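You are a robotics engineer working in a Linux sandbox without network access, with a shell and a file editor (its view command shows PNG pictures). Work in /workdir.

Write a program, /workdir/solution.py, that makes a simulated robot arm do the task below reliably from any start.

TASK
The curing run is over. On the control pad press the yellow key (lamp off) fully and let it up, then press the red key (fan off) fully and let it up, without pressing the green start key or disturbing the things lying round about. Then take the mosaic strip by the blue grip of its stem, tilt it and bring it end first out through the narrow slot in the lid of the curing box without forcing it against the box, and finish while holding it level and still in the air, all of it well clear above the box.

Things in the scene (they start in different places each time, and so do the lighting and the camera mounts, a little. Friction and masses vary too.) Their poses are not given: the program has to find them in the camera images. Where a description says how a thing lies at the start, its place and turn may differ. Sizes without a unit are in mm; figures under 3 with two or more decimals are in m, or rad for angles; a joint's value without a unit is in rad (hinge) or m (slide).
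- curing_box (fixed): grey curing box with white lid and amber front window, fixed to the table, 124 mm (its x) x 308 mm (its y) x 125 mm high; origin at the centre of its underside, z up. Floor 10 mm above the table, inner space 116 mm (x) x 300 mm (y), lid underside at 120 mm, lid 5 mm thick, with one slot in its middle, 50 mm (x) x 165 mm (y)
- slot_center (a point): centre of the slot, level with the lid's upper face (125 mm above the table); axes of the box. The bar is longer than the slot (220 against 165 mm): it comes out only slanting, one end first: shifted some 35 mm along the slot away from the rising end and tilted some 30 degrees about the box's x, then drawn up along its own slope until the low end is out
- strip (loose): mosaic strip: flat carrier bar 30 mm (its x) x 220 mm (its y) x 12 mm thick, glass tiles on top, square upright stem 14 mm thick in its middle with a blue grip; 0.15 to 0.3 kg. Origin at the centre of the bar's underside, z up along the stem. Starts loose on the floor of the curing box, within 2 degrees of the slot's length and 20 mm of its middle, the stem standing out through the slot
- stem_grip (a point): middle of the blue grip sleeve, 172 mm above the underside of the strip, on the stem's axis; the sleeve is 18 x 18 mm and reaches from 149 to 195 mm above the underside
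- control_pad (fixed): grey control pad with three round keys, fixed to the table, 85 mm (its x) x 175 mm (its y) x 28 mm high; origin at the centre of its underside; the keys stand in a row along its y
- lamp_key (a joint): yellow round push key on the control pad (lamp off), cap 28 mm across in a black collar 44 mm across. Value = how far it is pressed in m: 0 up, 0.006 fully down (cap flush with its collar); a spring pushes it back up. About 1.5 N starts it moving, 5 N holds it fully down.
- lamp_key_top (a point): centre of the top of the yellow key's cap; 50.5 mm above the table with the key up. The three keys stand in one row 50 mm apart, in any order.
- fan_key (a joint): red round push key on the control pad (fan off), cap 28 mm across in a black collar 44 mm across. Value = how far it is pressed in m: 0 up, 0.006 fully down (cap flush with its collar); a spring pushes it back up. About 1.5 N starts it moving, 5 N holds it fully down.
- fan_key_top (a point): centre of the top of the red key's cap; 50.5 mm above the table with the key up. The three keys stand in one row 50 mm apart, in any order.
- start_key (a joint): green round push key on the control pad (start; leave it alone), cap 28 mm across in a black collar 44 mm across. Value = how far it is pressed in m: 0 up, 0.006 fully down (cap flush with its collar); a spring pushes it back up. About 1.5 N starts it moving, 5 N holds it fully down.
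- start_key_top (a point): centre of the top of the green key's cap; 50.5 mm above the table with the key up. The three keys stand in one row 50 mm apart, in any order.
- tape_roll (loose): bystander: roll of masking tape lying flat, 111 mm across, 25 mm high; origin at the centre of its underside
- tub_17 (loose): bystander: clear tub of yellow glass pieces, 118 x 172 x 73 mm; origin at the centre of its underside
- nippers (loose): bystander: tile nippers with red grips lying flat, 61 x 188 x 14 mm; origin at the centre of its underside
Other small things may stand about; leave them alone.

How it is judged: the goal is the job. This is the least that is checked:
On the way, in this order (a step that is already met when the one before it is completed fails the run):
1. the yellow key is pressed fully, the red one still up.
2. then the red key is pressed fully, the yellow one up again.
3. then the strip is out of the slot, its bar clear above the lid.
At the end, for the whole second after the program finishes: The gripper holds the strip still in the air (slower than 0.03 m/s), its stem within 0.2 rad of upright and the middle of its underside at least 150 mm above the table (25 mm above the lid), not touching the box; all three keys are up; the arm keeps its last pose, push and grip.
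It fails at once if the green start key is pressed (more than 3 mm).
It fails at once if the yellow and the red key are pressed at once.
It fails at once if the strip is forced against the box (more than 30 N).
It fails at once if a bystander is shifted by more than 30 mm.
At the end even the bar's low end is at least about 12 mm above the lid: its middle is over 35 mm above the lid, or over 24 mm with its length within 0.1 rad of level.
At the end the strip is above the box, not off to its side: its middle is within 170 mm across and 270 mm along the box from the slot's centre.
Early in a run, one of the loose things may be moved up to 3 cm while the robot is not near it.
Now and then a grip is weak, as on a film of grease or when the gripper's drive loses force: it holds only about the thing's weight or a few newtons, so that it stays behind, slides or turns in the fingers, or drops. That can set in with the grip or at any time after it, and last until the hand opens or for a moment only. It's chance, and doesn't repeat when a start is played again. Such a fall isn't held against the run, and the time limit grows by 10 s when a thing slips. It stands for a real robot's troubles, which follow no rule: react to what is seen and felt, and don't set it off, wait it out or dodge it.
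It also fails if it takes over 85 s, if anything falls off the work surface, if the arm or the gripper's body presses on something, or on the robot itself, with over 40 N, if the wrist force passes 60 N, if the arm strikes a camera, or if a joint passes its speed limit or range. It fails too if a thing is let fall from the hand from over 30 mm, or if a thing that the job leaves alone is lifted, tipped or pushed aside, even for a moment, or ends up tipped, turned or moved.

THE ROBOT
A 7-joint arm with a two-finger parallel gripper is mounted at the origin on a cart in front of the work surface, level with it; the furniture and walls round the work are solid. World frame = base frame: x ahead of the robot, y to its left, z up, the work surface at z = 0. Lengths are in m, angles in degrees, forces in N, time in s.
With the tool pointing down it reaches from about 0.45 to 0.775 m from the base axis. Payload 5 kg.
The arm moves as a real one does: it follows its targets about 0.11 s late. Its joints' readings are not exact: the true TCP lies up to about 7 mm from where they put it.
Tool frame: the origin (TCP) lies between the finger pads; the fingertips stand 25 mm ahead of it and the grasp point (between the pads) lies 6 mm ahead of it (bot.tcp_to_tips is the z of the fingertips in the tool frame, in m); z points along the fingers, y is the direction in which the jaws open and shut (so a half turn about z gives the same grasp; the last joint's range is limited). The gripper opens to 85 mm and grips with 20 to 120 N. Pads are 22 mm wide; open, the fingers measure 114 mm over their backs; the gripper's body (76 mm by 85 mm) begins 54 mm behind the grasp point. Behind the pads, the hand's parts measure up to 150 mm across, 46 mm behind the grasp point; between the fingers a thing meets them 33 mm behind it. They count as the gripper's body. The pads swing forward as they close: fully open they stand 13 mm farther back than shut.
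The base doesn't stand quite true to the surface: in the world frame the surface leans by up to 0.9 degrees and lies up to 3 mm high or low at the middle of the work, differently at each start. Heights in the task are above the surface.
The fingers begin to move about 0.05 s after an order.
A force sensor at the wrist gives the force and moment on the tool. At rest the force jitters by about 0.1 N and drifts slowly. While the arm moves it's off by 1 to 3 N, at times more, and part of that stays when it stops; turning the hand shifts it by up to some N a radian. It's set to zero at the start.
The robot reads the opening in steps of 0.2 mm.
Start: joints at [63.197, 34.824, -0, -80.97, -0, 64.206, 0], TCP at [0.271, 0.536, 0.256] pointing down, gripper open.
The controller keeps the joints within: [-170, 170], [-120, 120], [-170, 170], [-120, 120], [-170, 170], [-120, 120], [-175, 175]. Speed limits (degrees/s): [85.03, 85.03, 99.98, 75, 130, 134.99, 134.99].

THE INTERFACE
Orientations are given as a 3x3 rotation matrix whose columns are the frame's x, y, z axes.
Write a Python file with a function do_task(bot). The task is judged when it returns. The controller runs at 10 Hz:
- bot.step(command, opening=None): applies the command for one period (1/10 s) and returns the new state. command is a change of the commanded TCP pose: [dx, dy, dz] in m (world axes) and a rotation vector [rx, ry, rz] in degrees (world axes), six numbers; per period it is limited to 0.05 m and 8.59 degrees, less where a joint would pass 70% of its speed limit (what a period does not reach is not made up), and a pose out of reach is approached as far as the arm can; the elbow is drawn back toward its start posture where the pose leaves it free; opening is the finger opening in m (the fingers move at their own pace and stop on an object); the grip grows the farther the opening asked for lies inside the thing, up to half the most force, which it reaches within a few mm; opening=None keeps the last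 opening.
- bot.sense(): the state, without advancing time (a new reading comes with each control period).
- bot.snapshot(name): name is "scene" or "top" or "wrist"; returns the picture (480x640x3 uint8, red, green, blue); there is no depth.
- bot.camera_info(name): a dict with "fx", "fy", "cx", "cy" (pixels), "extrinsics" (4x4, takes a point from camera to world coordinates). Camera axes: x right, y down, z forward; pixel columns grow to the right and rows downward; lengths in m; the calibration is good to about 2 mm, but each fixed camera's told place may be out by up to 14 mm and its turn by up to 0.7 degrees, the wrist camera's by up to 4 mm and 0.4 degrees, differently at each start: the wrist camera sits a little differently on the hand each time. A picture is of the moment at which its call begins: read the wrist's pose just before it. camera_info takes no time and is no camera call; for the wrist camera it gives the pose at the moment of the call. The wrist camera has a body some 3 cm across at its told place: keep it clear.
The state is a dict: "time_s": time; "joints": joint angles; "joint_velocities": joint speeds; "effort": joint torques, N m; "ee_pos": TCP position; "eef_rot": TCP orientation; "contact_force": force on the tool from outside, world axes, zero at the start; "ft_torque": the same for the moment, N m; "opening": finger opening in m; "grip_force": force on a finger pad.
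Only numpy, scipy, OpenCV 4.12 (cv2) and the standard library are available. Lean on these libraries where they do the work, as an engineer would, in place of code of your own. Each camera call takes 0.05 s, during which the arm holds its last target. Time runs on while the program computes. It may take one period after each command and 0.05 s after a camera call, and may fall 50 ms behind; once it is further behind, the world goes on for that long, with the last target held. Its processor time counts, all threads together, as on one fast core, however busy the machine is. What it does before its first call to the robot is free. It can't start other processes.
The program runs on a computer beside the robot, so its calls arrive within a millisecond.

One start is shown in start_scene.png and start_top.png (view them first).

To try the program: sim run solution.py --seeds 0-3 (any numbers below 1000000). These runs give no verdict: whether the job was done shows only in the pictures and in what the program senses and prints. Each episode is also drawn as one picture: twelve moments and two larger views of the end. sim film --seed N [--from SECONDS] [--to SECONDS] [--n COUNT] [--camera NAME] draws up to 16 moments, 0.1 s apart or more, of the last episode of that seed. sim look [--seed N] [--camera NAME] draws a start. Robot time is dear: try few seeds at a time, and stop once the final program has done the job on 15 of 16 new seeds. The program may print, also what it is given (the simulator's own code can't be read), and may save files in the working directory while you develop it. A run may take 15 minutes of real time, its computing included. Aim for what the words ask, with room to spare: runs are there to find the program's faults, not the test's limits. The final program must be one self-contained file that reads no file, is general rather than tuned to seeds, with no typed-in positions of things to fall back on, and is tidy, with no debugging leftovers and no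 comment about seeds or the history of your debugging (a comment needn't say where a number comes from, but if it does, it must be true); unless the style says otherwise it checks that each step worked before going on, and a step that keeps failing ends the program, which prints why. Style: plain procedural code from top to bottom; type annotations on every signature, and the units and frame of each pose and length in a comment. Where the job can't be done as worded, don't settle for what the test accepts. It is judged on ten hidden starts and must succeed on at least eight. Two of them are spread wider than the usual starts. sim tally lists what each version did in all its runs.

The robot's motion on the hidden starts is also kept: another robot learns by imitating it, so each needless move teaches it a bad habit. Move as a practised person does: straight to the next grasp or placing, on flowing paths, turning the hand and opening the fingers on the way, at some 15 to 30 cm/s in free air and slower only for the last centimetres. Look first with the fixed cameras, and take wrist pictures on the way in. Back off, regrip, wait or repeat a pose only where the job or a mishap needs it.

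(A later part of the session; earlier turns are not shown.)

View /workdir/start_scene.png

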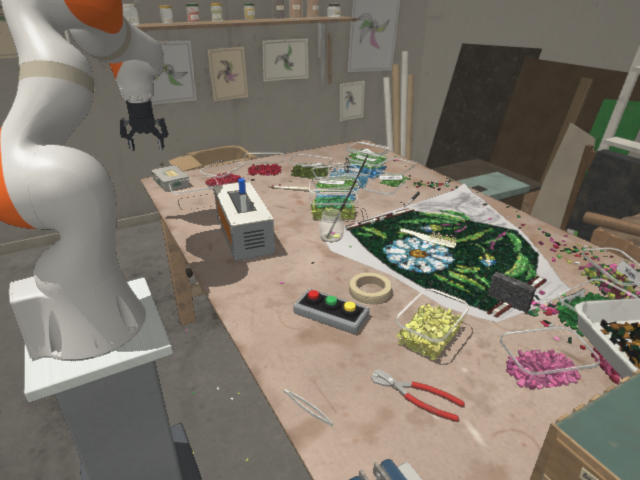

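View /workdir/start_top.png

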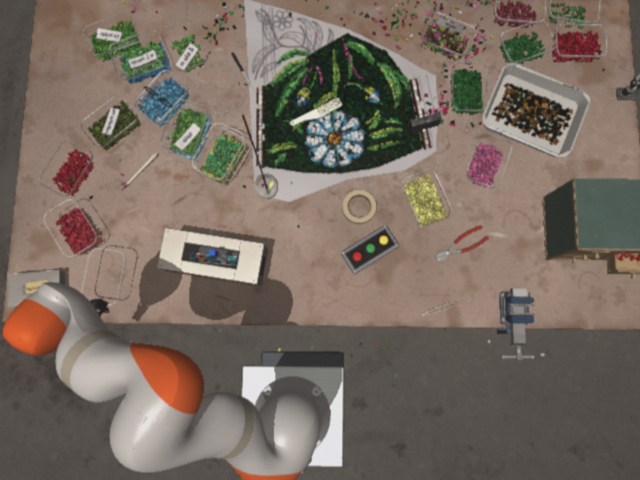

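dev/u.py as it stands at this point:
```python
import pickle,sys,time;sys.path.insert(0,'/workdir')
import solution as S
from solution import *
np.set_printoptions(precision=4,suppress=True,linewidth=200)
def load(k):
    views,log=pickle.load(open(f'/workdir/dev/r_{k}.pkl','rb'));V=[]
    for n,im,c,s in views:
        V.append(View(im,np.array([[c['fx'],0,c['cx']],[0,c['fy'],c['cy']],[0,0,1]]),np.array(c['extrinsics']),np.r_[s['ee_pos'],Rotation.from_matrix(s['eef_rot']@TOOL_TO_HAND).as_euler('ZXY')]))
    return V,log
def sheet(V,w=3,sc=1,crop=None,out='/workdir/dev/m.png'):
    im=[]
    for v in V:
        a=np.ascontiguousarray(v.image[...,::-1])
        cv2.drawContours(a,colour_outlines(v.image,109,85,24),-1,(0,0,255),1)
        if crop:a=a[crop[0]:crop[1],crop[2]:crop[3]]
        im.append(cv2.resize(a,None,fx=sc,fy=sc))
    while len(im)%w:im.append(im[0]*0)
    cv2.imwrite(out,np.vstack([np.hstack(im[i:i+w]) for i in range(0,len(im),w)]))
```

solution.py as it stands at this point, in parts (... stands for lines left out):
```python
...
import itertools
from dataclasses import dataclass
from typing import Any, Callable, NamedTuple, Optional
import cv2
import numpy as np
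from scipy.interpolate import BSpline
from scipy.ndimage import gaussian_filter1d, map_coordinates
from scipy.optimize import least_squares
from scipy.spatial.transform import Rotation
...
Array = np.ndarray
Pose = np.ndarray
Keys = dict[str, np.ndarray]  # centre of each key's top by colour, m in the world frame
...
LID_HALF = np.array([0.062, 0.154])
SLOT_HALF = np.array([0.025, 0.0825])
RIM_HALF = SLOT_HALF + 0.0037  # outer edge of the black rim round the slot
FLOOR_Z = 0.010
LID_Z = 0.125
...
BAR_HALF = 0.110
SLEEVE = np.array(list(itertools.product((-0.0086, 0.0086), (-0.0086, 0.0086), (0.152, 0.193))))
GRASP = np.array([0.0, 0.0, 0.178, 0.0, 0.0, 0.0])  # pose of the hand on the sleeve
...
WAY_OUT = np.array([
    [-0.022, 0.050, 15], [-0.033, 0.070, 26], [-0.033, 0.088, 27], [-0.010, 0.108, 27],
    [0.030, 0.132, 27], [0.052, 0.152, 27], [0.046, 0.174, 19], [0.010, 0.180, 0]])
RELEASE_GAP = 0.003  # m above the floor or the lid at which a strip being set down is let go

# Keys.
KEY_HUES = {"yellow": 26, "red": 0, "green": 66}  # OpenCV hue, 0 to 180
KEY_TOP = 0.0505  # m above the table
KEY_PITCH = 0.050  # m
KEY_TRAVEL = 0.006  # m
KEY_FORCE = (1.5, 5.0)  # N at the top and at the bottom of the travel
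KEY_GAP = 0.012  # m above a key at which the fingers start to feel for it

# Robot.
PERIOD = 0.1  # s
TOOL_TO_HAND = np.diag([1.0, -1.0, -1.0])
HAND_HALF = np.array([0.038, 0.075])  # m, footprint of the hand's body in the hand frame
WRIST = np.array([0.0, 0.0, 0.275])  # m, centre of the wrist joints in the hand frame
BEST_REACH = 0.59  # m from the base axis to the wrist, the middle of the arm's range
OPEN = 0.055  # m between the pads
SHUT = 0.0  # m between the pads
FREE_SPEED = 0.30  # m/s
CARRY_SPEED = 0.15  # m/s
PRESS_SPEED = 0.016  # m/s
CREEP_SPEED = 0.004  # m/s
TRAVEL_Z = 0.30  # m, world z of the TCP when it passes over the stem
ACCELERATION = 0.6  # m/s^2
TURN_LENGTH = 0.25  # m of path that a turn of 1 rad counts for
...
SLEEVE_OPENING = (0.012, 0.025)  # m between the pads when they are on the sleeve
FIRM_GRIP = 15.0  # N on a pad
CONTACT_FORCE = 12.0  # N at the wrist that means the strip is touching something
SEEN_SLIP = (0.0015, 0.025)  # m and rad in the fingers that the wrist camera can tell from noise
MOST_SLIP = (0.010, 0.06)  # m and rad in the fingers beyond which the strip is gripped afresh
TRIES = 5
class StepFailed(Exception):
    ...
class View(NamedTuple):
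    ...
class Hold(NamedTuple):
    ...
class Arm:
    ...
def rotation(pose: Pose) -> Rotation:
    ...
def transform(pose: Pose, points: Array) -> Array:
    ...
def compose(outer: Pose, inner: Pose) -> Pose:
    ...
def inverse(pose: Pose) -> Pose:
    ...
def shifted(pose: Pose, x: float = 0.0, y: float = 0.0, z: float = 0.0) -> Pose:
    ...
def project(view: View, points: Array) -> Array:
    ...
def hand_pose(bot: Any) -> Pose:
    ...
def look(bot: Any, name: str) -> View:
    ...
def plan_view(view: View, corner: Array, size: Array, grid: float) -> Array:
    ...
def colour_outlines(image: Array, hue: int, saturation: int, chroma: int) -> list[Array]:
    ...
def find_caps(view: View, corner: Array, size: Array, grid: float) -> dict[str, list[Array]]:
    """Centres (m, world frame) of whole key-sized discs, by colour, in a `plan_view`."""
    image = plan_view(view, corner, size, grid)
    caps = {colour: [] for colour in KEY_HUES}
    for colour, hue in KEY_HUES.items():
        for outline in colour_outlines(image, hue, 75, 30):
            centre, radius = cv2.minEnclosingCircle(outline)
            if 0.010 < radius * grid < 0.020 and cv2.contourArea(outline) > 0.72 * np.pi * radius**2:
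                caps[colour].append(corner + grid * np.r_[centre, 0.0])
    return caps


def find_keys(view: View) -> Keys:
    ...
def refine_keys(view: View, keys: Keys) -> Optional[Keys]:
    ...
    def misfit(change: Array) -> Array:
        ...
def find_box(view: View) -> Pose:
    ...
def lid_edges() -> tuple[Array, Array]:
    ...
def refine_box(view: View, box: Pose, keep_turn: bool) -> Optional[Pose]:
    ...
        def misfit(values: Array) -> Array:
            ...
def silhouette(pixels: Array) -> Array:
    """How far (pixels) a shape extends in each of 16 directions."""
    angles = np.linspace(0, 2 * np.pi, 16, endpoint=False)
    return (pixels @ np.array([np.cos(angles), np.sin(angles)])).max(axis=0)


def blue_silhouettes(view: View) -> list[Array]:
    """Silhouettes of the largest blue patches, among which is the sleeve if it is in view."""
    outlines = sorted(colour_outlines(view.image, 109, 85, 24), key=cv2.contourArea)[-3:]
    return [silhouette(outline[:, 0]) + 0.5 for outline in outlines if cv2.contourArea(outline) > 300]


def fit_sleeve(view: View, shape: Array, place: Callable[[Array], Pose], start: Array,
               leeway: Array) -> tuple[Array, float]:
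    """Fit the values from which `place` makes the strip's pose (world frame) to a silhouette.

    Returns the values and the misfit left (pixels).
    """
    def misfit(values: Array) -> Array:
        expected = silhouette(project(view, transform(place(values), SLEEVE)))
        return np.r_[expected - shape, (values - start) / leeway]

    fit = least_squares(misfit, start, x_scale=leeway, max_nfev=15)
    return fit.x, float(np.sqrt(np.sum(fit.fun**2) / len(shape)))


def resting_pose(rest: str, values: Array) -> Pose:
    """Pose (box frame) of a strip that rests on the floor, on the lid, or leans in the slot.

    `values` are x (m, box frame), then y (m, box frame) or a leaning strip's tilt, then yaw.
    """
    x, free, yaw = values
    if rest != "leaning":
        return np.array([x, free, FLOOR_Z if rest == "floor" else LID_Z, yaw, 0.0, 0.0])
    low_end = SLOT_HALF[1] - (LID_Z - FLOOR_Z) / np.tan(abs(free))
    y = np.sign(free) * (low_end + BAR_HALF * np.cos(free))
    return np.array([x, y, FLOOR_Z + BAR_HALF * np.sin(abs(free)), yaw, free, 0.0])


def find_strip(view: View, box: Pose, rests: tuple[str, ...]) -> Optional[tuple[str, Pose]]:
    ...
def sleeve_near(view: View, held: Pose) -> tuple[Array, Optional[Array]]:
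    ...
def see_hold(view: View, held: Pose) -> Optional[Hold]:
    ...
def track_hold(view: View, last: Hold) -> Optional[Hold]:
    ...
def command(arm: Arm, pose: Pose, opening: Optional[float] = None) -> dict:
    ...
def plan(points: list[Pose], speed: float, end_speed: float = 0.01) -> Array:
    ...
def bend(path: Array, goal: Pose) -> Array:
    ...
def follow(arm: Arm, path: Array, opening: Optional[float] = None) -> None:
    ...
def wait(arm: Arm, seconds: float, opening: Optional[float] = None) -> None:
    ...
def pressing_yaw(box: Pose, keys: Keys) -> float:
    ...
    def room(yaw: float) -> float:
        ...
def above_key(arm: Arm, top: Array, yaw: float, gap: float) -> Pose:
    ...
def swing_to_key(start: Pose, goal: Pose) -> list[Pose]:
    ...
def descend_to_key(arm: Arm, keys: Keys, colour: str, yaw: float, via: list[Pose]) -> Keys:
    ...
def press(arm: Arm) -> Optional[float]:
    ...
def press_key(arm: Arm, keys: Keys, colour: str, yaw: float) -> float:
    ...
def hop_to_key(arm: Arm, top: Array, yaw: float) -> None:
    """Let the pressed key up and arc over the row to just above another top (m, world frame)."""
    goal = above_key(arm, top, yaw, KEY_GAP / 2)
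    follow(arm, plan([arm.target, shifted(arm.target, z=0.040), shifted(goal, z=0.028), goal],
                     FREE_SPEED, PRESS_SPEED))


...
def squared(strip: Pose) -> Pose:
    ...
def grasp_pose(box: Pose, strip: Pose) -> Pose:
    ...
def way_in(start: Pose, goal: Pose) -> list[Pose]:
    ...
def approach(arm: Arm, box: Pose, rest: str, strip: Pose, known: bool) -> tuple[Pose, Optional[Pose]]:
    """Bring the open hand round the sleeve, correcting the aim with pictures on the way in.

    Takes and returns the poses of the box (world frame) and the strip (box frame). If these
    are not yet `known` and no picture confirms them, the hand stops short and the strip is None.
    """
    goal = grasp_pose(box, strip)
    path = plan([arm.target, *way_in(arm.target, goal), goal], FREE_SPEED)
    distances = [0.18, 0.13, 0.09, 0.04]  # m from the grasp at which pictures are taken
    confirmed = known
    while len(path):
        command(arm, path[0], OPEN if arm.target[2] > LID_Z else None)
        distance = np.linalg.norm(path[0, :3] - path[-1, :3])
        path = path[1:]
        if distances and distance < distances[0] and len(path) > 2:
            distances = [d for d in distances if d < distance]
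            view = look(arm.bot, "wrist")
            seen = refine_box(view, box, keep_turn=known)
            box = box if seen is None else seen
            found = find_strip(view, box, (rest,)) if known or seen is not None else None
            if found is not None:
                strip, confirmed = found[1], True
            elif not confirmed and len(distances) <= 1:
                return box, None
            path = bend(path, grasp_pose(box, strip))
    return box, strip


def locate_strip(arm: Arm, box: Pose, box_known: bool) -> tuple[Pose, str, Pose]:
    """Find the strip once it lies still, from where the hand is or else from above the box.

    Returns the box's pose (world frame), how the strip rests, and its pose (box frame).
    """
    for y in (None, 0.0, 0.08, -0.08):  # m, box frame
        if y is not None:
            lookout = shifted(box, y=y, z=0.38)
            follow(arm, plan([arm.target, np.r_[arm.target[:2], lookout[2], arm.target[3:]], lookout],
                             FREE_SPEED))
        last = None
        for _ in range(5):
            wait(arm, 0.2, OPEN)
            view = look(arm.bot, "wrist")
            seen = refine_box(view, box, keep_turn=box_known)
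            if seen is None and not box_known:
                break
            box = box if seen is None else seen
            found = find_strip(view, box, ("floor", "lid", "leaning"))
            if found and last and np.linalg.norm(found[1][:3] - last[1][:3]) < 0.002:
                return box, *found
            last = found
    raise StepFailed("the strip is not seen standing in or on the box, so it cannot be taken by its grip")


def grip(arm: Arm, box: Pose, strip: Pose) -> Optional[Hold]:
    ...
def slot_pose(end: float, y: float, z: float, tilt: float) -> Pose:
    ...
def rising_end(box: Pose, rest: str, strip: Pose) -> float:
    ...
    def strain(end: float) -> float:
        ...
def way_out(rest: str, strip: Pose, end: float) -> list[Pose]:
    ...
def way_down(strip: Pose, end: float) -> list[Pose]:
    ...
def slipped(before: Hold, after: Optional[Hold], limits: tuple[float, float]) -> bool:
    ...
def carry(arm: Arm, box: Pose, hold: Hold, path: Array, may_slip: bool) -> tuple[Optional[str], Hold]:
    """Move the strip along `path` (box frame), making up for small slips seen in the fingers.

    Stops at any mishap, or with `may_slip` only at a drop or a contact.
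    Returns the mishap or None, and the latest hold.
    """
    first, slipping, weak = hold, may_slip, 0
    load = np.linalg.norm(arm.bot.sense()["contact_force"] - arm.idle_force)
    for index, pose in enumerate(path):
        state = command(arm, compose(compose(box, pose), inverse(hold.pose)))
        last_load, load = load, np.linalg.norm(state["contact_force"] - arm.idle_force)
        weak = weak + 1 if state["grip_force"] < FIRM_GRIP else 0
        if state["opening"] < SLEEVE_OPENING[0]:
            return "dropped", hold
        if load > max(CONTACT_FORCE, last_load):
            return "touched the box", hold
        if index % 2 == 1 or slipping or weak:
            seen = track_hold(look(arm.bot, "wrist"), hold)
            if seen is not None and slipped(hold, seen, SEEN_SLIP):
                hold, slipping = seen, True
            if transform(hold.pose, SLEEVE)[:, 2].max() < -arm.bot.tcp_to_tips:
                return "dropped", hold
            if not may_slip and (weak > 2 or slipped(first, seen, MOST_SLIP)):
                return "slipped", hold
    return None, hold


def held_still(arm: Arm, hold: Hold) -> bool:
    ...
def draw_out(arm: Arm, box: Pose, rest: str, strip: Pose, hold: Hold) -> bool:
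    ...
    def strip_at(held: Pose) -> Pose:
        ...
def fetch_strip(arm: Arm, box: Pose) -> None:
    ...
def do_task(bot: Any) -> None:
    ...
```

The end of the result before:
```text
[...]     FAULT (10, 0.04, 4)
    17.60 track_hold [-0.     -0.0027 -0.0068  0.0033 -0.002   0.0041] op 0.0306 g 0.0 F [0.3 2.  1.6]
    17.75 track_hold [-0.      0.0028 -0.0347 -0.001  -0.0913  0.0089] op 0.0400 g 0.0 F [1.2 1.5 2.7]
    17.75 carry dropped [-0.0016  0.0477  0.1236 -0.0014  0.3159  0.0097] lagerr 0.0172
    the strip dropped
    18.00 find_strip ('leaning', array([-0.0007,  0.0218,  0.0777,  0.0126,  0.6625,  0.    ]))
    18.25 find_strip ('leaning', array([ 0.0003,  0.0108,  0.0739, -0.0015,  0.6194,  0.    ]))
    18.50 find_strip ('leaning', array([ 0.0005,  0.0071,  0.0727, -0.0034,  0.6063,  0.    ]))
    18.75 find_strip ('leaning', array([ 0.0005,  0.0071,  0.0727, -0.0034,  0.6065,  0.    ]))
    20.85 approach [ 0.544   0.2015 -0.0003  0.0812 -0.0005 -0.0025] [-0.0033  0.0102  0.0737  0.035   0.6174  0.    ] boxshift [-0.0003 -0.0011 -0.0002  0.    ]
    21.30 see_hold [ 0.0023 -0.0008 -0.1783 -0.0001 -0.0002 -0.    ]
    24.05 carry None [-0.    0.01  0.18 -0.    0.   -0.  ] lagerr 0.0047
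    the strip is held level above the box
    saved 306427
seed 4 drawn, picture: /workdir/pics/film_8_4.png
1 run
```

```bash
cd /workdir; python3 - <<'E'
s=open('solution.py').read()
a='''            if transform(hold.pose, SLEEVE)[:, 2].max() < -arm.bot.tcp_to_tips:
'''
assert a in s
s=s.replace(a,'''            below_tips = transform(hold.pose, SLEEVE)[:, 2].max() < -arm.bot.tcp_to_tips
            if below_tips or (seen is None and weak):
''')
open('solution.py','w').write(s)
E
cd dev; cat > mc.py <<'E'
from u import *
import types
rng=np.random.default_rng(1)
def cloud(op):
    P=[]
    for z,xw,yw in [(-.025,.011,op/2+.008),(-.01,.011,op/2+.012),(.01,.018,op/2+.03),(.025,.02,.062),(.04,.038,.075),(.08,.038,.075)]:
        for sx in (-1,0,1):
            for y in np.linspace(op/2 if z<.02 else 0,yw,4):P+=[[sx*xw,y,z],[sx*xw,-y,z]]
    return np.array(P+[[.085,0,.1],[.07,0,.1]])
def sd(p,c,h):
    q=np.abs(p-c)-h;return (np.linalg.norm(np.maximum(q,0),axis=-1)+np.minimum(q.max(-1),0)).min()
def clear(path,box,sy,op):
    ib=inverse(box);C=cloud(op);P=np.vstack([transform(compose(ib,p),C) for p in path])
    return sd(P,[0,0,.0625],[.062,.154,.0625]),sd(P,[0,sy,.16],[.009,.009,.045])
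def reach(path):
    d=[np.linalg.norm(transform(p,WRIST)-[0,0,.36]) for p in path];return min(d),max(d)
arm=Arm(types.SimpleNamespace(tcp_to_tips=.025),None,None);R=[]
while len(R)<300:
    box=np.array([rng.uniform(.44,.64),rng.uniform(.05,.34),0,rng.uniform(-.7,.7),0,0]);pad=np.array([rng.uniform(.43,.62),rng.uniform(-.38,-.12),0,rng.uniform(-.7,.7),0,0])
    O=np.array([[x*.0425,y*.0875,0] for x in (-1,0,1) for y in (-1,0,1)])
    if sd(transform(compose(inverse(box),pad),O),[0,0,0],[.062,.154,1])<.015:continue
    keys=dict(zip(KEY_HUES,transform(pad,np.array([[0,y,.0505] for y in rng.permutation([-.05,0,.05])]))))
    yaw=pressing_yaw(box,keys);st=np.array([.2705,.5355,.256,1.103,0,0]);g=above_key(arm,keys['yellow'],yaw,KEY_GAP);sy=rng.uniform(-.03,.03)
    p1=plan([st,*swing_to_key(st,g),g],.3,.016);r=above_key(arm,keys['red'],yaw,-.006);s=resting_pose('floor',[0,sy,0]);G=grasp_pose(box,s)
    p2=plan([r,*way_in(r,G),G],.3);e=rising_end(box,'floor',s);p3=[grasp_pose(box,p) for p in plan(way_out('floor',s,e),.15)]
    far=[p for p in p2 if np.linalg.norm(p[:2]-G[:2])>.006]
    R.append([*clear(p1,box,sy,0),*clear(far,box,sy,OPEN),*reach(p1),*reach(p2),*reach(p3),len(p1),len(p2),np.degrees(yaw-box[3]),np.abs(np.degrees(np.diff(np.arctan2(p1[:,1],p1[:,0])-p1[:,3]))).max()*10,np.abs(np.degrees(np.arctan2(p1[:,1],p1[:,0])-p1[:,3])).max(),e])
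R=np.array(R);print('box1 stem1 box2 stem2 reach1 reach2 reach3 n1 n2 dyaw j7speed j7 end');print(np.percentile(R,[0,2,50,98,100],axis=0).round(3));print((R[:,12]!=0).mean())
E
python3 mc.py
```

```text
box1 stem1 box2 stem2 reach1 reach2 reach3 n1 n2 dyaw j7speed j7 end
[[  0.022   0.048   0.021   0.018   0.428   0.621   0.437   0.512   0.398   0.542  35.     26.    -65.     22.778  13.092  -1.   ]
 [  0.034   0.05    0.026   0.018   0.465   0.621   0.472   0.535   0.436   0.582  36.98   26.98    0.     23.665  15.362  -1.   ]
 [  0.13    0.071   0.108   0.03    0.555   0.622   0.545   0.637   0.543   0.674  43.     32.      0.     28.552  32.239   1.   ]
 [  0.153   0.163   0.112   0.035   0.579   0.71    0.64    0.721   0.679   0.764  49.     39.     10.1    33.866  71.68    1.   ]
 [  0.163   0.185   0.112   0.036   0.584   0.738   0.648   0.742   0.704   0.792  50.     40.     65.     42.725  93.64    1.   ]]
0.02666666666666667
```

```bash
cd /workdir; sed -i 's/if S.slipped(a\[1\],o,(.001,.017)) or s\[.grip_force.\]<30/if S.slipped(a[1],o,(.001,.017)) or s["grip_force"]<15/' dev/rec.py; sim run dev/rec.py --seeds 8,10,11,25,27
```

```text
seed 8: ran (19.28 s, 1.28 s of it while the program computed)
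  peaks (forces smoothed over 0.04 s; joint_speed as a share of its limit): {'wrist_N': 15.69, 'joint_speed': 0.39}
  printed:
    1.33 pressing_yaw (33, 33)
    yellow key pressed to its stop
    7.28 press_key 4.0
    red key pressed to its stop
    9.38 press_key 3.9
    13.28 approach [ 0.4517  0.3142  0.0014  0.6096 -0.0062 -0.0048] [ 0.0025 -0.005   0.01    0.0068  0.      0.    ] boxshift [-0.0078  0.0053  0.0037  0.0336]
    13.73 see_hold [-0.001   0.0006 -0.1773 -0.     -0.0001  0.0002]
    17.58 carry None [0.   0.01 0.18 0.   0.   0.  ] lagerr 0.0108
    the strip is held level above the box
    saved 275757
seed 10: ran (16.87 s, 0.07 s of it while the program computed)
  peaks (forces smoothed over 0.04 s; joint_speed as a share of its limit): {'wrist_N': 17.95, 'joint_speed': 0.44}
  printed:
    0.12 pressing_yaw (-21, -21)
    yellow key pressed to its stop
    5.77 press_key 5.0
    red key pressed to its stop
    7.97 press_key 5.2
    10.87 approach [ 0.5735  0.0434  0.0016 -0.3709  0.0074  0.0016] [ 0.0003 -0.015   0.01    0.0144  0.      0.    ] boxshift [-0.0029  0.0071  0.0038 -0.0044]
    11.32 see_hold [-0.0004  0.0018 -0.1769  0.     -0.0001  0.0003]
    15.17 carry None [-0.    0.01  0.18  0.    0.   -0.  ] lagerr 0.0107
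    the strip is held level above the box
    saved 299470
seed 11: ran (17.76 s, 0.06 s of it while the program computed)
  peaks (forces smoothed over 0.04 s; joint_speed as a share of its limit): {'wrist_N': 16.96, 'joint_speed': 0.51}
  printed:
    0.11 pressing_yaw (-27, -27)
    yellow key pressed to its stop
    6.06 press_key 6.6
    red key pressed to its stop
    8.26 press_key 6.7
    10.31 find_strip None
    10.81 find_strip None
    11.76 approach [ 0.4303  0.0812 -0.0059 -0.4928 -0.0035 -0.0146] [ 0.0014 -0.0124  0.01   -0.0828  0.      0.    ] boxshift [-0.0005  0.007   0.001  -0.0215]
    12.21 see_hold [-0.0001 -0.0017 -0.1752 -0.     -0.0003  0.0003]
    16.06 carry None [ 0.   -0.01  0.18 -0.    0.   -0.  ] lagerr 0.0110
    the strip is held level above the box
    saved 253538
seed 25: ran (17.37 s, 0.07 s of it while the program computed)
  peaks (forces smoothed over 0.04 s; joint_speed as a share of its limit): {'wrist_N': 16.6, 'joint_speed': 0.45}
  printed:
    0.12 pressing_yaw (-15, -15)
    yellow key pressed to its stop
    5.77 press_key 5.0
    red key pressed to its stop
    7.87 press_key 5.0
    11.37 approach [ 0.5969  0.2033  0.0004 -0.2704  0.0055 -0.0062] [-0.0027 -0.0123  0.01   -0.0035  0.      0.    ] boxshift [ 0.0026  0.0091  0.0015 -0.0086]
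    11.82 see_hold [-0.0003  0.0017 -0.1766 -0.      0.      0.0001]
    15.67 carry None [-0.    0.01  0.18  0.    0.    0.  ] lagerr 0.0107
    the strip is held level above the box
    saved 291459
seed 27: ran (21.17 s, 0.17 s of it while the program computed)
  peaks (forces smoothed over 0.04 s; joint_speed as a share of its limit): {'wrist_N': 16.42, 'joint_speed': 0.68}
  printed:
    0.12 pressing_yaw (-27, -27)
    yellow key pressed to its stop
    6.17 press_key 5.9
    red key pressed to its stop
    8.17 press_key 6.3
    10.02 find_strip None
    10.27 find_strip None
    10.52 find_strip None
    10.52 approach [ 0.541   0.1464  0.0043 -0.45    0.0119 -0.0112] None boxshift [0.0042 0.0039 0.0078 0.0212]
    no sound hold on the sleeve
    10.77 find_strip None
    11.02 find_strip None
    11.27 find_strip None
    11.52 find_strip None
    11.77 find_strip None
    13.27 find_strip ('floor', array([ 0.0027,  0.0112,  0.01  , -0.0524,  0.    ,  0.    ]))
    13.57 find_strip ('floor', array([0.0027, 0.0109, 0.01  , 0.0506, 0.    , 0.    ]))
    15.17 approach [ 0.5417  0.1461  0.0044 -0.4505  0.0098 -0.0207] [ 0.003   0.0108  0.01   -0.0492  0.      0.    ] boxshift [-0.0007  0.0003  0.0002  0.    ]
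    15.62 see_hold [-0.0012 -0.0034 -0.1786  0.     -0.0005  0.0005]
    19.47 carry None [ 0.   -0.01  0.18  0.    0.    0.  ] lagerr 0.0102
    the strip is held level above the box
    saved 265057
seed 8 drawn, picture: /workdir/pics/film_13_8.png
seed 10 drawn, picture: /workdir/pics/film_13_10.png
seed 11 drawn, picture: /workdir/pics/film_13_11.png
seed 25 drawn, picture: /workdir/pics/film_13_25.png
seed 27 drawn, picture: /workdir/pics/film_13_27.png
5 run
```

```bash
cd /workdir/dev; python3 -c "
from u import *
V,_=load('265057');W,_=load('253538');sheet([V[4],V[5],V[6],V[8],V[12],V[16],W[4],W[5],W[6]],3,1.2,(120,380,100,540))
U,_=load('275757');t=time.process_time();c=find_caps(U[0], np.array([0.2, -0.8, KEY_TOP]), np.array([0.7, 1.6]), 0.0015);print({k:len(v) for k,v in c.items()});find_keys(U[0]);print(time.process_time()-t);find_box(U[0]);print(time.process_time()-t)
"
```

View /workdir/dev/m.png

```text
{'yellow': 1, 'red': 4, 'green': 1}
2.5067550789999995
2.579800704
```

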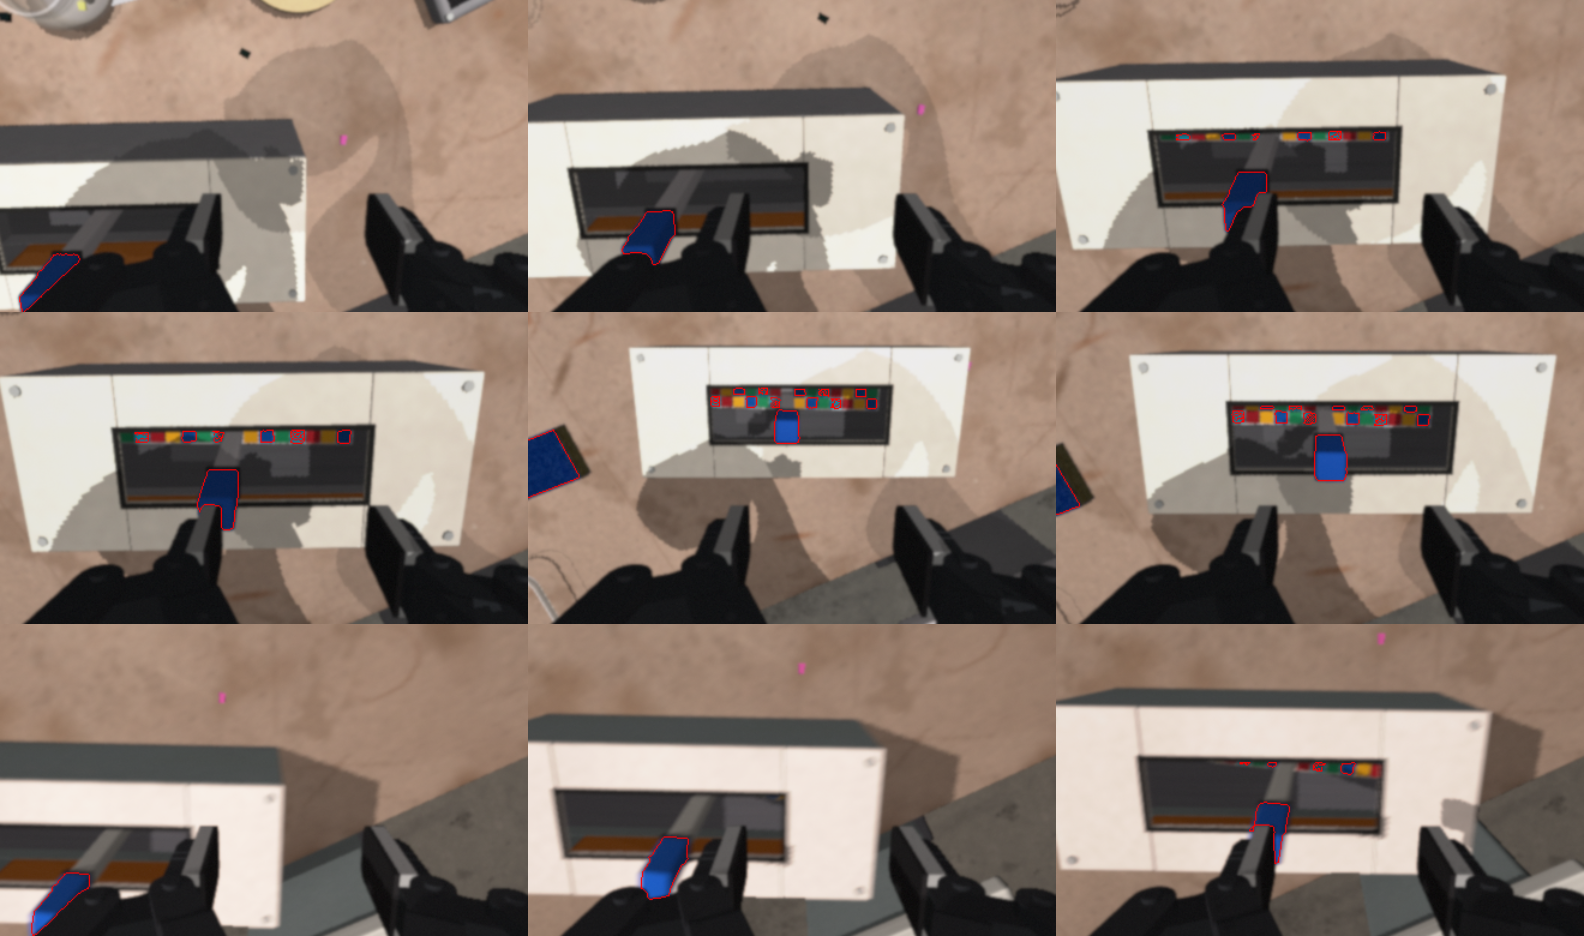

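```bash
cd /workdir; python3 - <<'E'
s=open('solution.py').read()
def rep(a,b):
    global s
    assert s.count(a)>=1,a
    s=s.replace(a,b)
rep('''            centre, radius = cv2.minEnclosingCircle(outline)
            if 0.010 < radius * grid < 0.020 and cv2.contourArea(outline) > 0.72 * np.pi * radius**2:
                caps[colour].append(corner + grid * np.r_[centre, 0.0])
''','''            if 0.020 < grid * max(cv2.boundingRect(outline)[2:]) < 0.040:
                centre, radius = cv2.minEnclosingCircle(outline)
                if cv2.contourArea(outline) > 0.72 * np.pi * radius**2:
                    caps[colour].append(corner + grid * np.r_[centre, 0.0])
''')
rep('''    """How far (pixels) a shape extends in each of 16 directions."""
    angles = np.linspace(0, 2 * np.pi, 16, endpoint=False)
    return (pixels @ np.array([np.cos(angles), np.sin(angles)])).max(axis=0)
''','''    """How far (pixels) a shape extends in each of the DIRECTIONS."""
    return (pixels @ DIRECTIONS).max(axis=0)
''')
a=s.index('def fit_sleeve'); b=s.index('def resting_pose')
s=s[:a]+'''def fit_sleeve(view: View, shape: Array, place: Callable[[Array], Pose], start: Array,
               leeway: Array) -> tuple[Array, float]:
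    """Fit the values from which `place` makes the strip's pose (world frame) to a silhouette.

    The silhouette may fall short of corners that an open finger can hide.
    Returns the values and the misfit left (pixels), which is infinite if too little is in sight.
    """
    left, right = project(view, transform(view.hand, FINGER_GAP))

    def compare(values: Array) -> tuple[Array, Array]:
        corners = project(view, transform(place(values), SLEEVE))
        outermost = corners[np.argmax(corners @ DIRECTIONS, axis=0)]
        excess = silhouette(corners) - shape
        hidden = (outermost[:, 1] > left[1]) & ((outermost[:, 0] < left[0]) | (outermost[:, 0] > right[0]))
        return np.where(hidden, np.minimum(excess, 0.0), excess), hidden

    fit = least_squares(lambda values: np.r_[compare(values)[0], (values - start) / leeway], start,
                        x_scale=leeway, max_nfev=15)
    in_sight = np.sum(~compare(fit.x)[1])
    return fit.x, float(np.sqrt(np.sum(fit.fun**2) / in_sight)) if in_sight >= 6 else np.inf


'''+s[b:]
rep('''WRIST = np''','''FINGER_GAP = np.array([[0.016, 0.022, -0.022], [0.016, -0.022, -0.022]])  # m, just inside the open tips
WRIST = np''')
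rep('''
# Checks.''','''
# Pictures.
DIRECTIONS = np.array([[np.cos(a), np.sin(a)] for a in np.linspace(0, 2 * np.pi, 16, endpoint=False)]).T

# Checks.''')
rep("KEY_GAP = 0.012","KEY_GAP = 0.015");rep("KEY_GAP / 2","KEY_GAP / 3")
rep("[0.18, 0.13, 0.09, 0.04]","[0.18, 0.125, 0.08, 0.04]")
rep('''        last = None
        for _ in range(5):
            wait(arm, 0.2, OPEN)''','''        last = None
        for picture in range(6):
            wait(arm, 0.2, OPEN)''')
rep('''                return box, *found
            last = found''','''                return box, *found
            if picture and not found and not last:
                break
            last = found''')
open('solution.py','w').write(s)
E
cd dev; cat > t5.py <<'E'
from u import *
for k,b in (('265057',[0.5417,0.1461,0.0044,-0.4505,0.0098,-0.0207]),('253538',[0.4303,0.0812,-0.0059,-0.4928,-0.0035,-0.0146]),('306427',[0.5434,0.2025,-0.0002,0.0812,-0.0005,-0.0025])):
    V,log=load(k);b=np.array(b)
    for i,v in list(enumerate(V))[4:(18 if k!='306427' else 99)]:
        bb=refine_box(v,b,True)
        t=time.process_time();f=find_strip(v,b if bb is None else bb,('floor','lid','leaning'));t=time.process_time()-t
        print(k,i,v.hand[[2,4]],find_strip(v,b if bb is None else bb,('floor',)),f,round(t,2))
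    J=np.array([s['joint_velocities'] for s,_,_ in log])/[85,85,100,75,130,135,135];print(np.abs(J).max(0),[log[i][0]['time_s'] for i in np.abs(J).argmax(0)])
E
python3 t5.py
```

```text
265057 4 [0.2856 0.0001] None None 0.03
265057 5 [0.2835 0.0004] None None 0.05
265057 6 [0.2758 0.0025] ('floor', array([0.0025, 0.0113, 0.01  , 0.0071, 0.    , 0.    ])) ('floor', array([0.0025, 0.0113, 0.01  , 0.0071, 0.    , 0.    ])) 0.05
265057 7 [0.2691 0.0038] ('floor', array([0.0027, 0.0112, 0.01  , 0.0144, 0.    , 0.    ])) ('floor', array([0.0027, 0.0112, 0.01  , 0.0144, 0.    , 0.    ])) 0.05
265057 8 [0.269  0.0038] ('floor', array([0.0028, 0.0113, 0.01  , 0.0121, 0.    , 0.    ])) ('floor', array([0.0028, 0.0113, 0.01  , 0.0121, 0.    , 0.    ])) 0.05
265057 9 [0.269  0.0038] ('floor', array([0.0028, 0.0113, 0.01  , 0.0122, 0.    , 0.    ])) ('floor', array([0.0028, 0.0113, 0.01  , 0.0122, 0.    , 0.    ])) 0.05
265057 10 [0.269  0.0038] ('floor', array([0.0027, 0.0113, 0.01  , 0.0121, 0.    , 0.    ])) ('floor', array([0.0027, 0.0113, 0.01  , 0.0121, 0.    , 0.    ])) 0.05
265057 11 [0.269  0.0038] ('floor', array([0.0028, 0.0113, 0.01  , 0.012 , 0.    , 0.    ])) ('floor', array([0.0028, 0.0113, 0.01  , 0.012 , 0.    , 0.    ])) 0.05
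265057 12 [0.3842 0.0128] ('floor', array([ 0.0027,  0.0109,  0.01  , -0.0521,  0.    ,  0.    ])) ('floor', array([ 0.0027,  0.0109,  0.01  , -0.0521,  0.    ,  0.    ])) 0.07
265057 13 [0.3842 0.0128] ('floor', array([0.0027, 0.0109, 0.01  , 0.0506, 0.    , 0.    ])) ('floor', array([0.0027, 0.0109, 0.01  , 0.0506, 0.    , 0.    ])) 0.07
265057 14 [0.3718 0.0127] ('floor', array([ 0.0025,  0.0111,  0.01  , -0.0396,  0.    ,  0.    ])) ('floor', array([ 0.0025,  0.0111,  0.01  , -0.0396,  0.    ,  0.    ])) 0.07
265057 15 [0.3368 0.0117] ('floor', array([ 0.0028,  0.0109,  0.01  , -0.0522,  0.    ,  0.    ])) ('floor', array([ 0.0028,  0.0109,  0.01  , -0.0522,  0.    ,  0.    ])) 0.07
265057 16 [0.3074 0.0106] ('floor', array([ 0.0032,  0.0108,  0.01  , -0.038 ,  0.    ,  0.    ])) ('floor', array([ 0.0032,  0.0108,  0.01  , -0.038 ,  0.    ,  0.    ])) 0.07
265057 17 [0.255 0.01 ] ('floor', array([ 0.003 ,  0.0107,  0.01  , -0.0494,  0.    ,  0.    ])) ('floor', array([ 0.003 ,  0.0107,  0.01  , -0.0494,  0.    ,  0.    ])) 0.07
[0.3705 0.3335 0.1076 0.6639 0.1276 0.3387 0.2313] [3.3167, 16.8167, 0.8167, 16.8167, 18.8167, 16.8167, 9.9667]
253538 4 [0.2821 0.0001] None None 0.03
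253538 5 [0.279 0.   ] None None 0.03
253538 6 [0.2702 0.0003] None None 0.03
253538 7 [0.2391 0.0013] ('floor', array([ 0.0014, -0.0124,  0.01  , -0.0827,  0.    ,  0.    ])) ('floor', array([ 0.0014, -0.0124,  0.01  , -0.0827,  0.    ,  0.    ])) 0.03
253538 8 [ 0.1823 -0.0031] ('floor', array([ 0.0004, -0.0142,  0.01  ,  0.0099,  0.    ,  0.    ])) ('floor', array([ 0.0004, -0.0142,  0.01  ,  0.0099,  0.    ,  0.    ])) 0.03
253538 9 [ 0.1855 -0.0079] ('floor', array([-0.0018, -0.0131,  0.01  , -0.0766,  0.    ,  0.    ])) ('floor', array([-0.0018, -0.0131,  0.01  , -0.0766,  0.    ,  0.    ])) 0.03
253538 10 [ 0.1983 -0.0602] None None 0.03
253538 11 [ 0.2078 -0.1557] None None 0.03
253538 12 [ 0.2134 -0.2587] None None 0.03
253538 13 [ 0.2181 -0.363 ] None None 0.03
253538 14 [ 0.2268 -0.4483] None None 0.03
253538 15 [ 0.2438 -0.4725] None None 0.03
253538 16 [ 0.262  -0.4742] None None 0.03
253538 17 [ 0.2785 -0.4742] None None 0.03
[0.4008 0.3302 0.1042 0.4981 0.1471 0.2973 0.3004] [3.6083, 9.3583, 0.8083, 13.4083, 15.4083, 13.4083, 10.5083]
306427 4 [0.3689 0.3621] None ('leaning', array([ 0.0014,  0.0101,  0.0736, -0.0087,  0.617 ,  0.    ])) 0.05
306427 5 [0.3693 0.3621] None ('leaning', array([ 0.0016,  0.0102,  0.0737, -0.0099,  0.6172,  0.    ])) 0.05
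306427 6 [0.3531 0.4674] None ('leaning', array([-0.0004,  0.012 ,  0.0742,  0.0117,  0.6237,  0.    ])) 0.05
306427 7 [0.3099 0.5757] None ('leaning', array([-0.0027,  0.0133,  0.0747,  0.0319,  0.6287,  0.    ])) 0.04
306427 8 [0.2655 0.6187] None ('leaning', array([-0.004 ,  0.0136,  0.0748,  0.0432,  0.6298,  0.    ])) 0.05
306427 9 [0.2183 0.6297] None ('leaning', array([ 0.0015,  0.012 ,  0.0742, -0.0135,  0.6237,  0.    ])) 0.04
306427 10 [0.2214 0.6196] None ('leaning', array([ 0.0047,  0.0138,  0.0749, -0.066 ,  0.6307,  0.    ])) 0.04
306427 11 [0.24   0.5639] None None 0.05
306427 12 [0.2635 0.4976] None None 0.04
306427 13 [0.2826 0.4728] None None 0.04
306427 14 [0.3007 0.4636] None None 0.05
306427 15 [0.3211 0.4096] None None 0.05
306427 16 [0.3332 0.3565] None ('leaning', array([ 0.0013,  0.0517,  0.0912, -0.0328,  0.8308,  0.    ])) 0.04
306427 17 [0.345  0.3151] None ('leaning', array([ 0.0009,  0.0265,  0.0794, -0.0201,  0.683 ,  0.    ])) 0.05
306427 18 [0.3464 0.2965] None ('leaning', array([ 0.0006,  0.0106,  0.0738, -0.0144,  0.6187,  0.    ])) 0.05
306427 19 [0.3472 0.2617] None ('leaning', array([ 0.0002,  0.0027,  0.0714, -0.0117,  0.5919,  0.    ])) 0.05
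306427 20 [0.3473 0.1635] None ('leaning', array([ 0.0008,  0.0029,  0.0714, -0.0182,  0.5925,  0.    ])) 0.05
306427 21 [0.3473 0.1631] None ('leaning', array([-0.0001,  0.0026,  0.0713, -0.0093,  0.5915,  0.    ])) 0.05
306427 22 [0.3478 0.1631] None ('leaning', array([ 0.0002,  0.0022,  0.0712, -0.0102,  0.5902,  0.    ])) 0.05
306427 23 [0.3501 0.369 ] None ('leaning', array([-0.0012,  0.0045,  0.0719,  0.0058,  0.5977,  0.    ])) 0.05
306427 24 [0.3099 0.5267] None ('leaning', array([-0.004 ,  0.006 ,  0.0724,  0.0319,  0.6029,  0.    ])) 0.05
306427 25 [0.2667 0.59  ] None ('leaning', array([-0.0045,  0.0065,  0.0725,  0.0344,  0.6044,  0.    ])) 0.04
306427 26 [0.2186 0.604 ] None ('leaning', array([-0.0006,  0.0046,  0.0719, -0.007 ,  0.598 ,  0.    ])) 0.05
306427 27 [0.2217 0.5945] None ('leaning', array([ 0.003 ,  0.0064,  0.0725, -0.0637,  0.6039,  0.    ])) 0.05
306427 28 [0.2408 0.5434] None None 0.05
306427 29 [0.2649 0.4893] None None 0.04
306427 30 [0.2843 0.4718] None None 0.05
306427 31 [0.3023 0.462 ] None None 0.05
306427 32 [0.3148 0.4393] None None 0.05
306427 33 [0.3306 0.4094] None ('leaning', array([-0.0002,  0.0219,  0.0777,  0.0058,  0.6627,  0.    ])) 0.05
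306427 34 [0.3307 0.4088] None ('leaning', array([ 0.001 ,  0.0106,  0.0738, -0.011 ,  0.6186,  0.    ])) 0.05
306427 35 [0.3307 0.4088] None ('leaning', array([ 0.0012,  0.0069,  0.0726, -0.0138,  0.6058,  0.    ])) 0.04
306427 36 [0.3307 0.4088] None ('leaning', array([ 0.0012,  0.0069,  0.0726, -0.014 ,  0.6059,  0.    ])) 0.04
306427 37 [0.3312 0.4088] None ('leaning', array([ 0.0013,  0.0067,  0.0726, -0.0151,  0.6052,  0.    ])) 0.04
306427 38 [0.3511 0.4685] None ('leaning', array([-0.0001,  0.0085,  0.0731,  0.0035,  0.6114,  0.    ])) 0.04
306427 39 [0.3003 0.5847] None ('leaning', array([-0.0035,  0.0096,  0.0735,  0.0397,  0.6153,  0.    ])) 0.04
306427 40 [0.269  0.6059] None ('leaning', array([-0.0033,  0.0103,  0.0737,  0.035 ,  0.6176,  0.    ])) 0.05
306427 41 [0.2187 0.617 ] None ('leaning', array([-0.001 ,  0.0089,  0.0733,  0.0083,  0.6128,  0.    ])) 0.04
306427 42 [0.2217 0.6072] None ('leaning', array([ 0.004 ,  0.0108,  0.0739, -0.0635,  0.6195,  0.    ])) 0.04
306427 43 [0.2406 0.5537] None None 0.05
306427 44 [0.2646 0.4933] None None 0.04
306427 45 [0.2838 0.4723] None None 0.05
306427 46 [0.3019 0.4627] None None 0.05
306427 47 [0.3222 0.4072] None None 0.05
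306427 48 [0.3389 0.306 ] None None 0.05
306427 49 [0.3489 0.1989] None None 0.05
306427 50 [0.3548 0.0957] None None 0.05
306427 51 [0.3571 0.0332] None None 0.05
306427 52 [0.3577 0.0083] None None 0.05
306427 53 [0.3578 0.0005] None None 0.05
306427 54 [ 0.3578 -0.0004] None None 0.05
[0.4674 0.1987 0.145  0.1708 0.2645 0.192  0.3861] [14.55, 9.25, 5.15, 14.45, 14.55, 3.35, 14.55]
```

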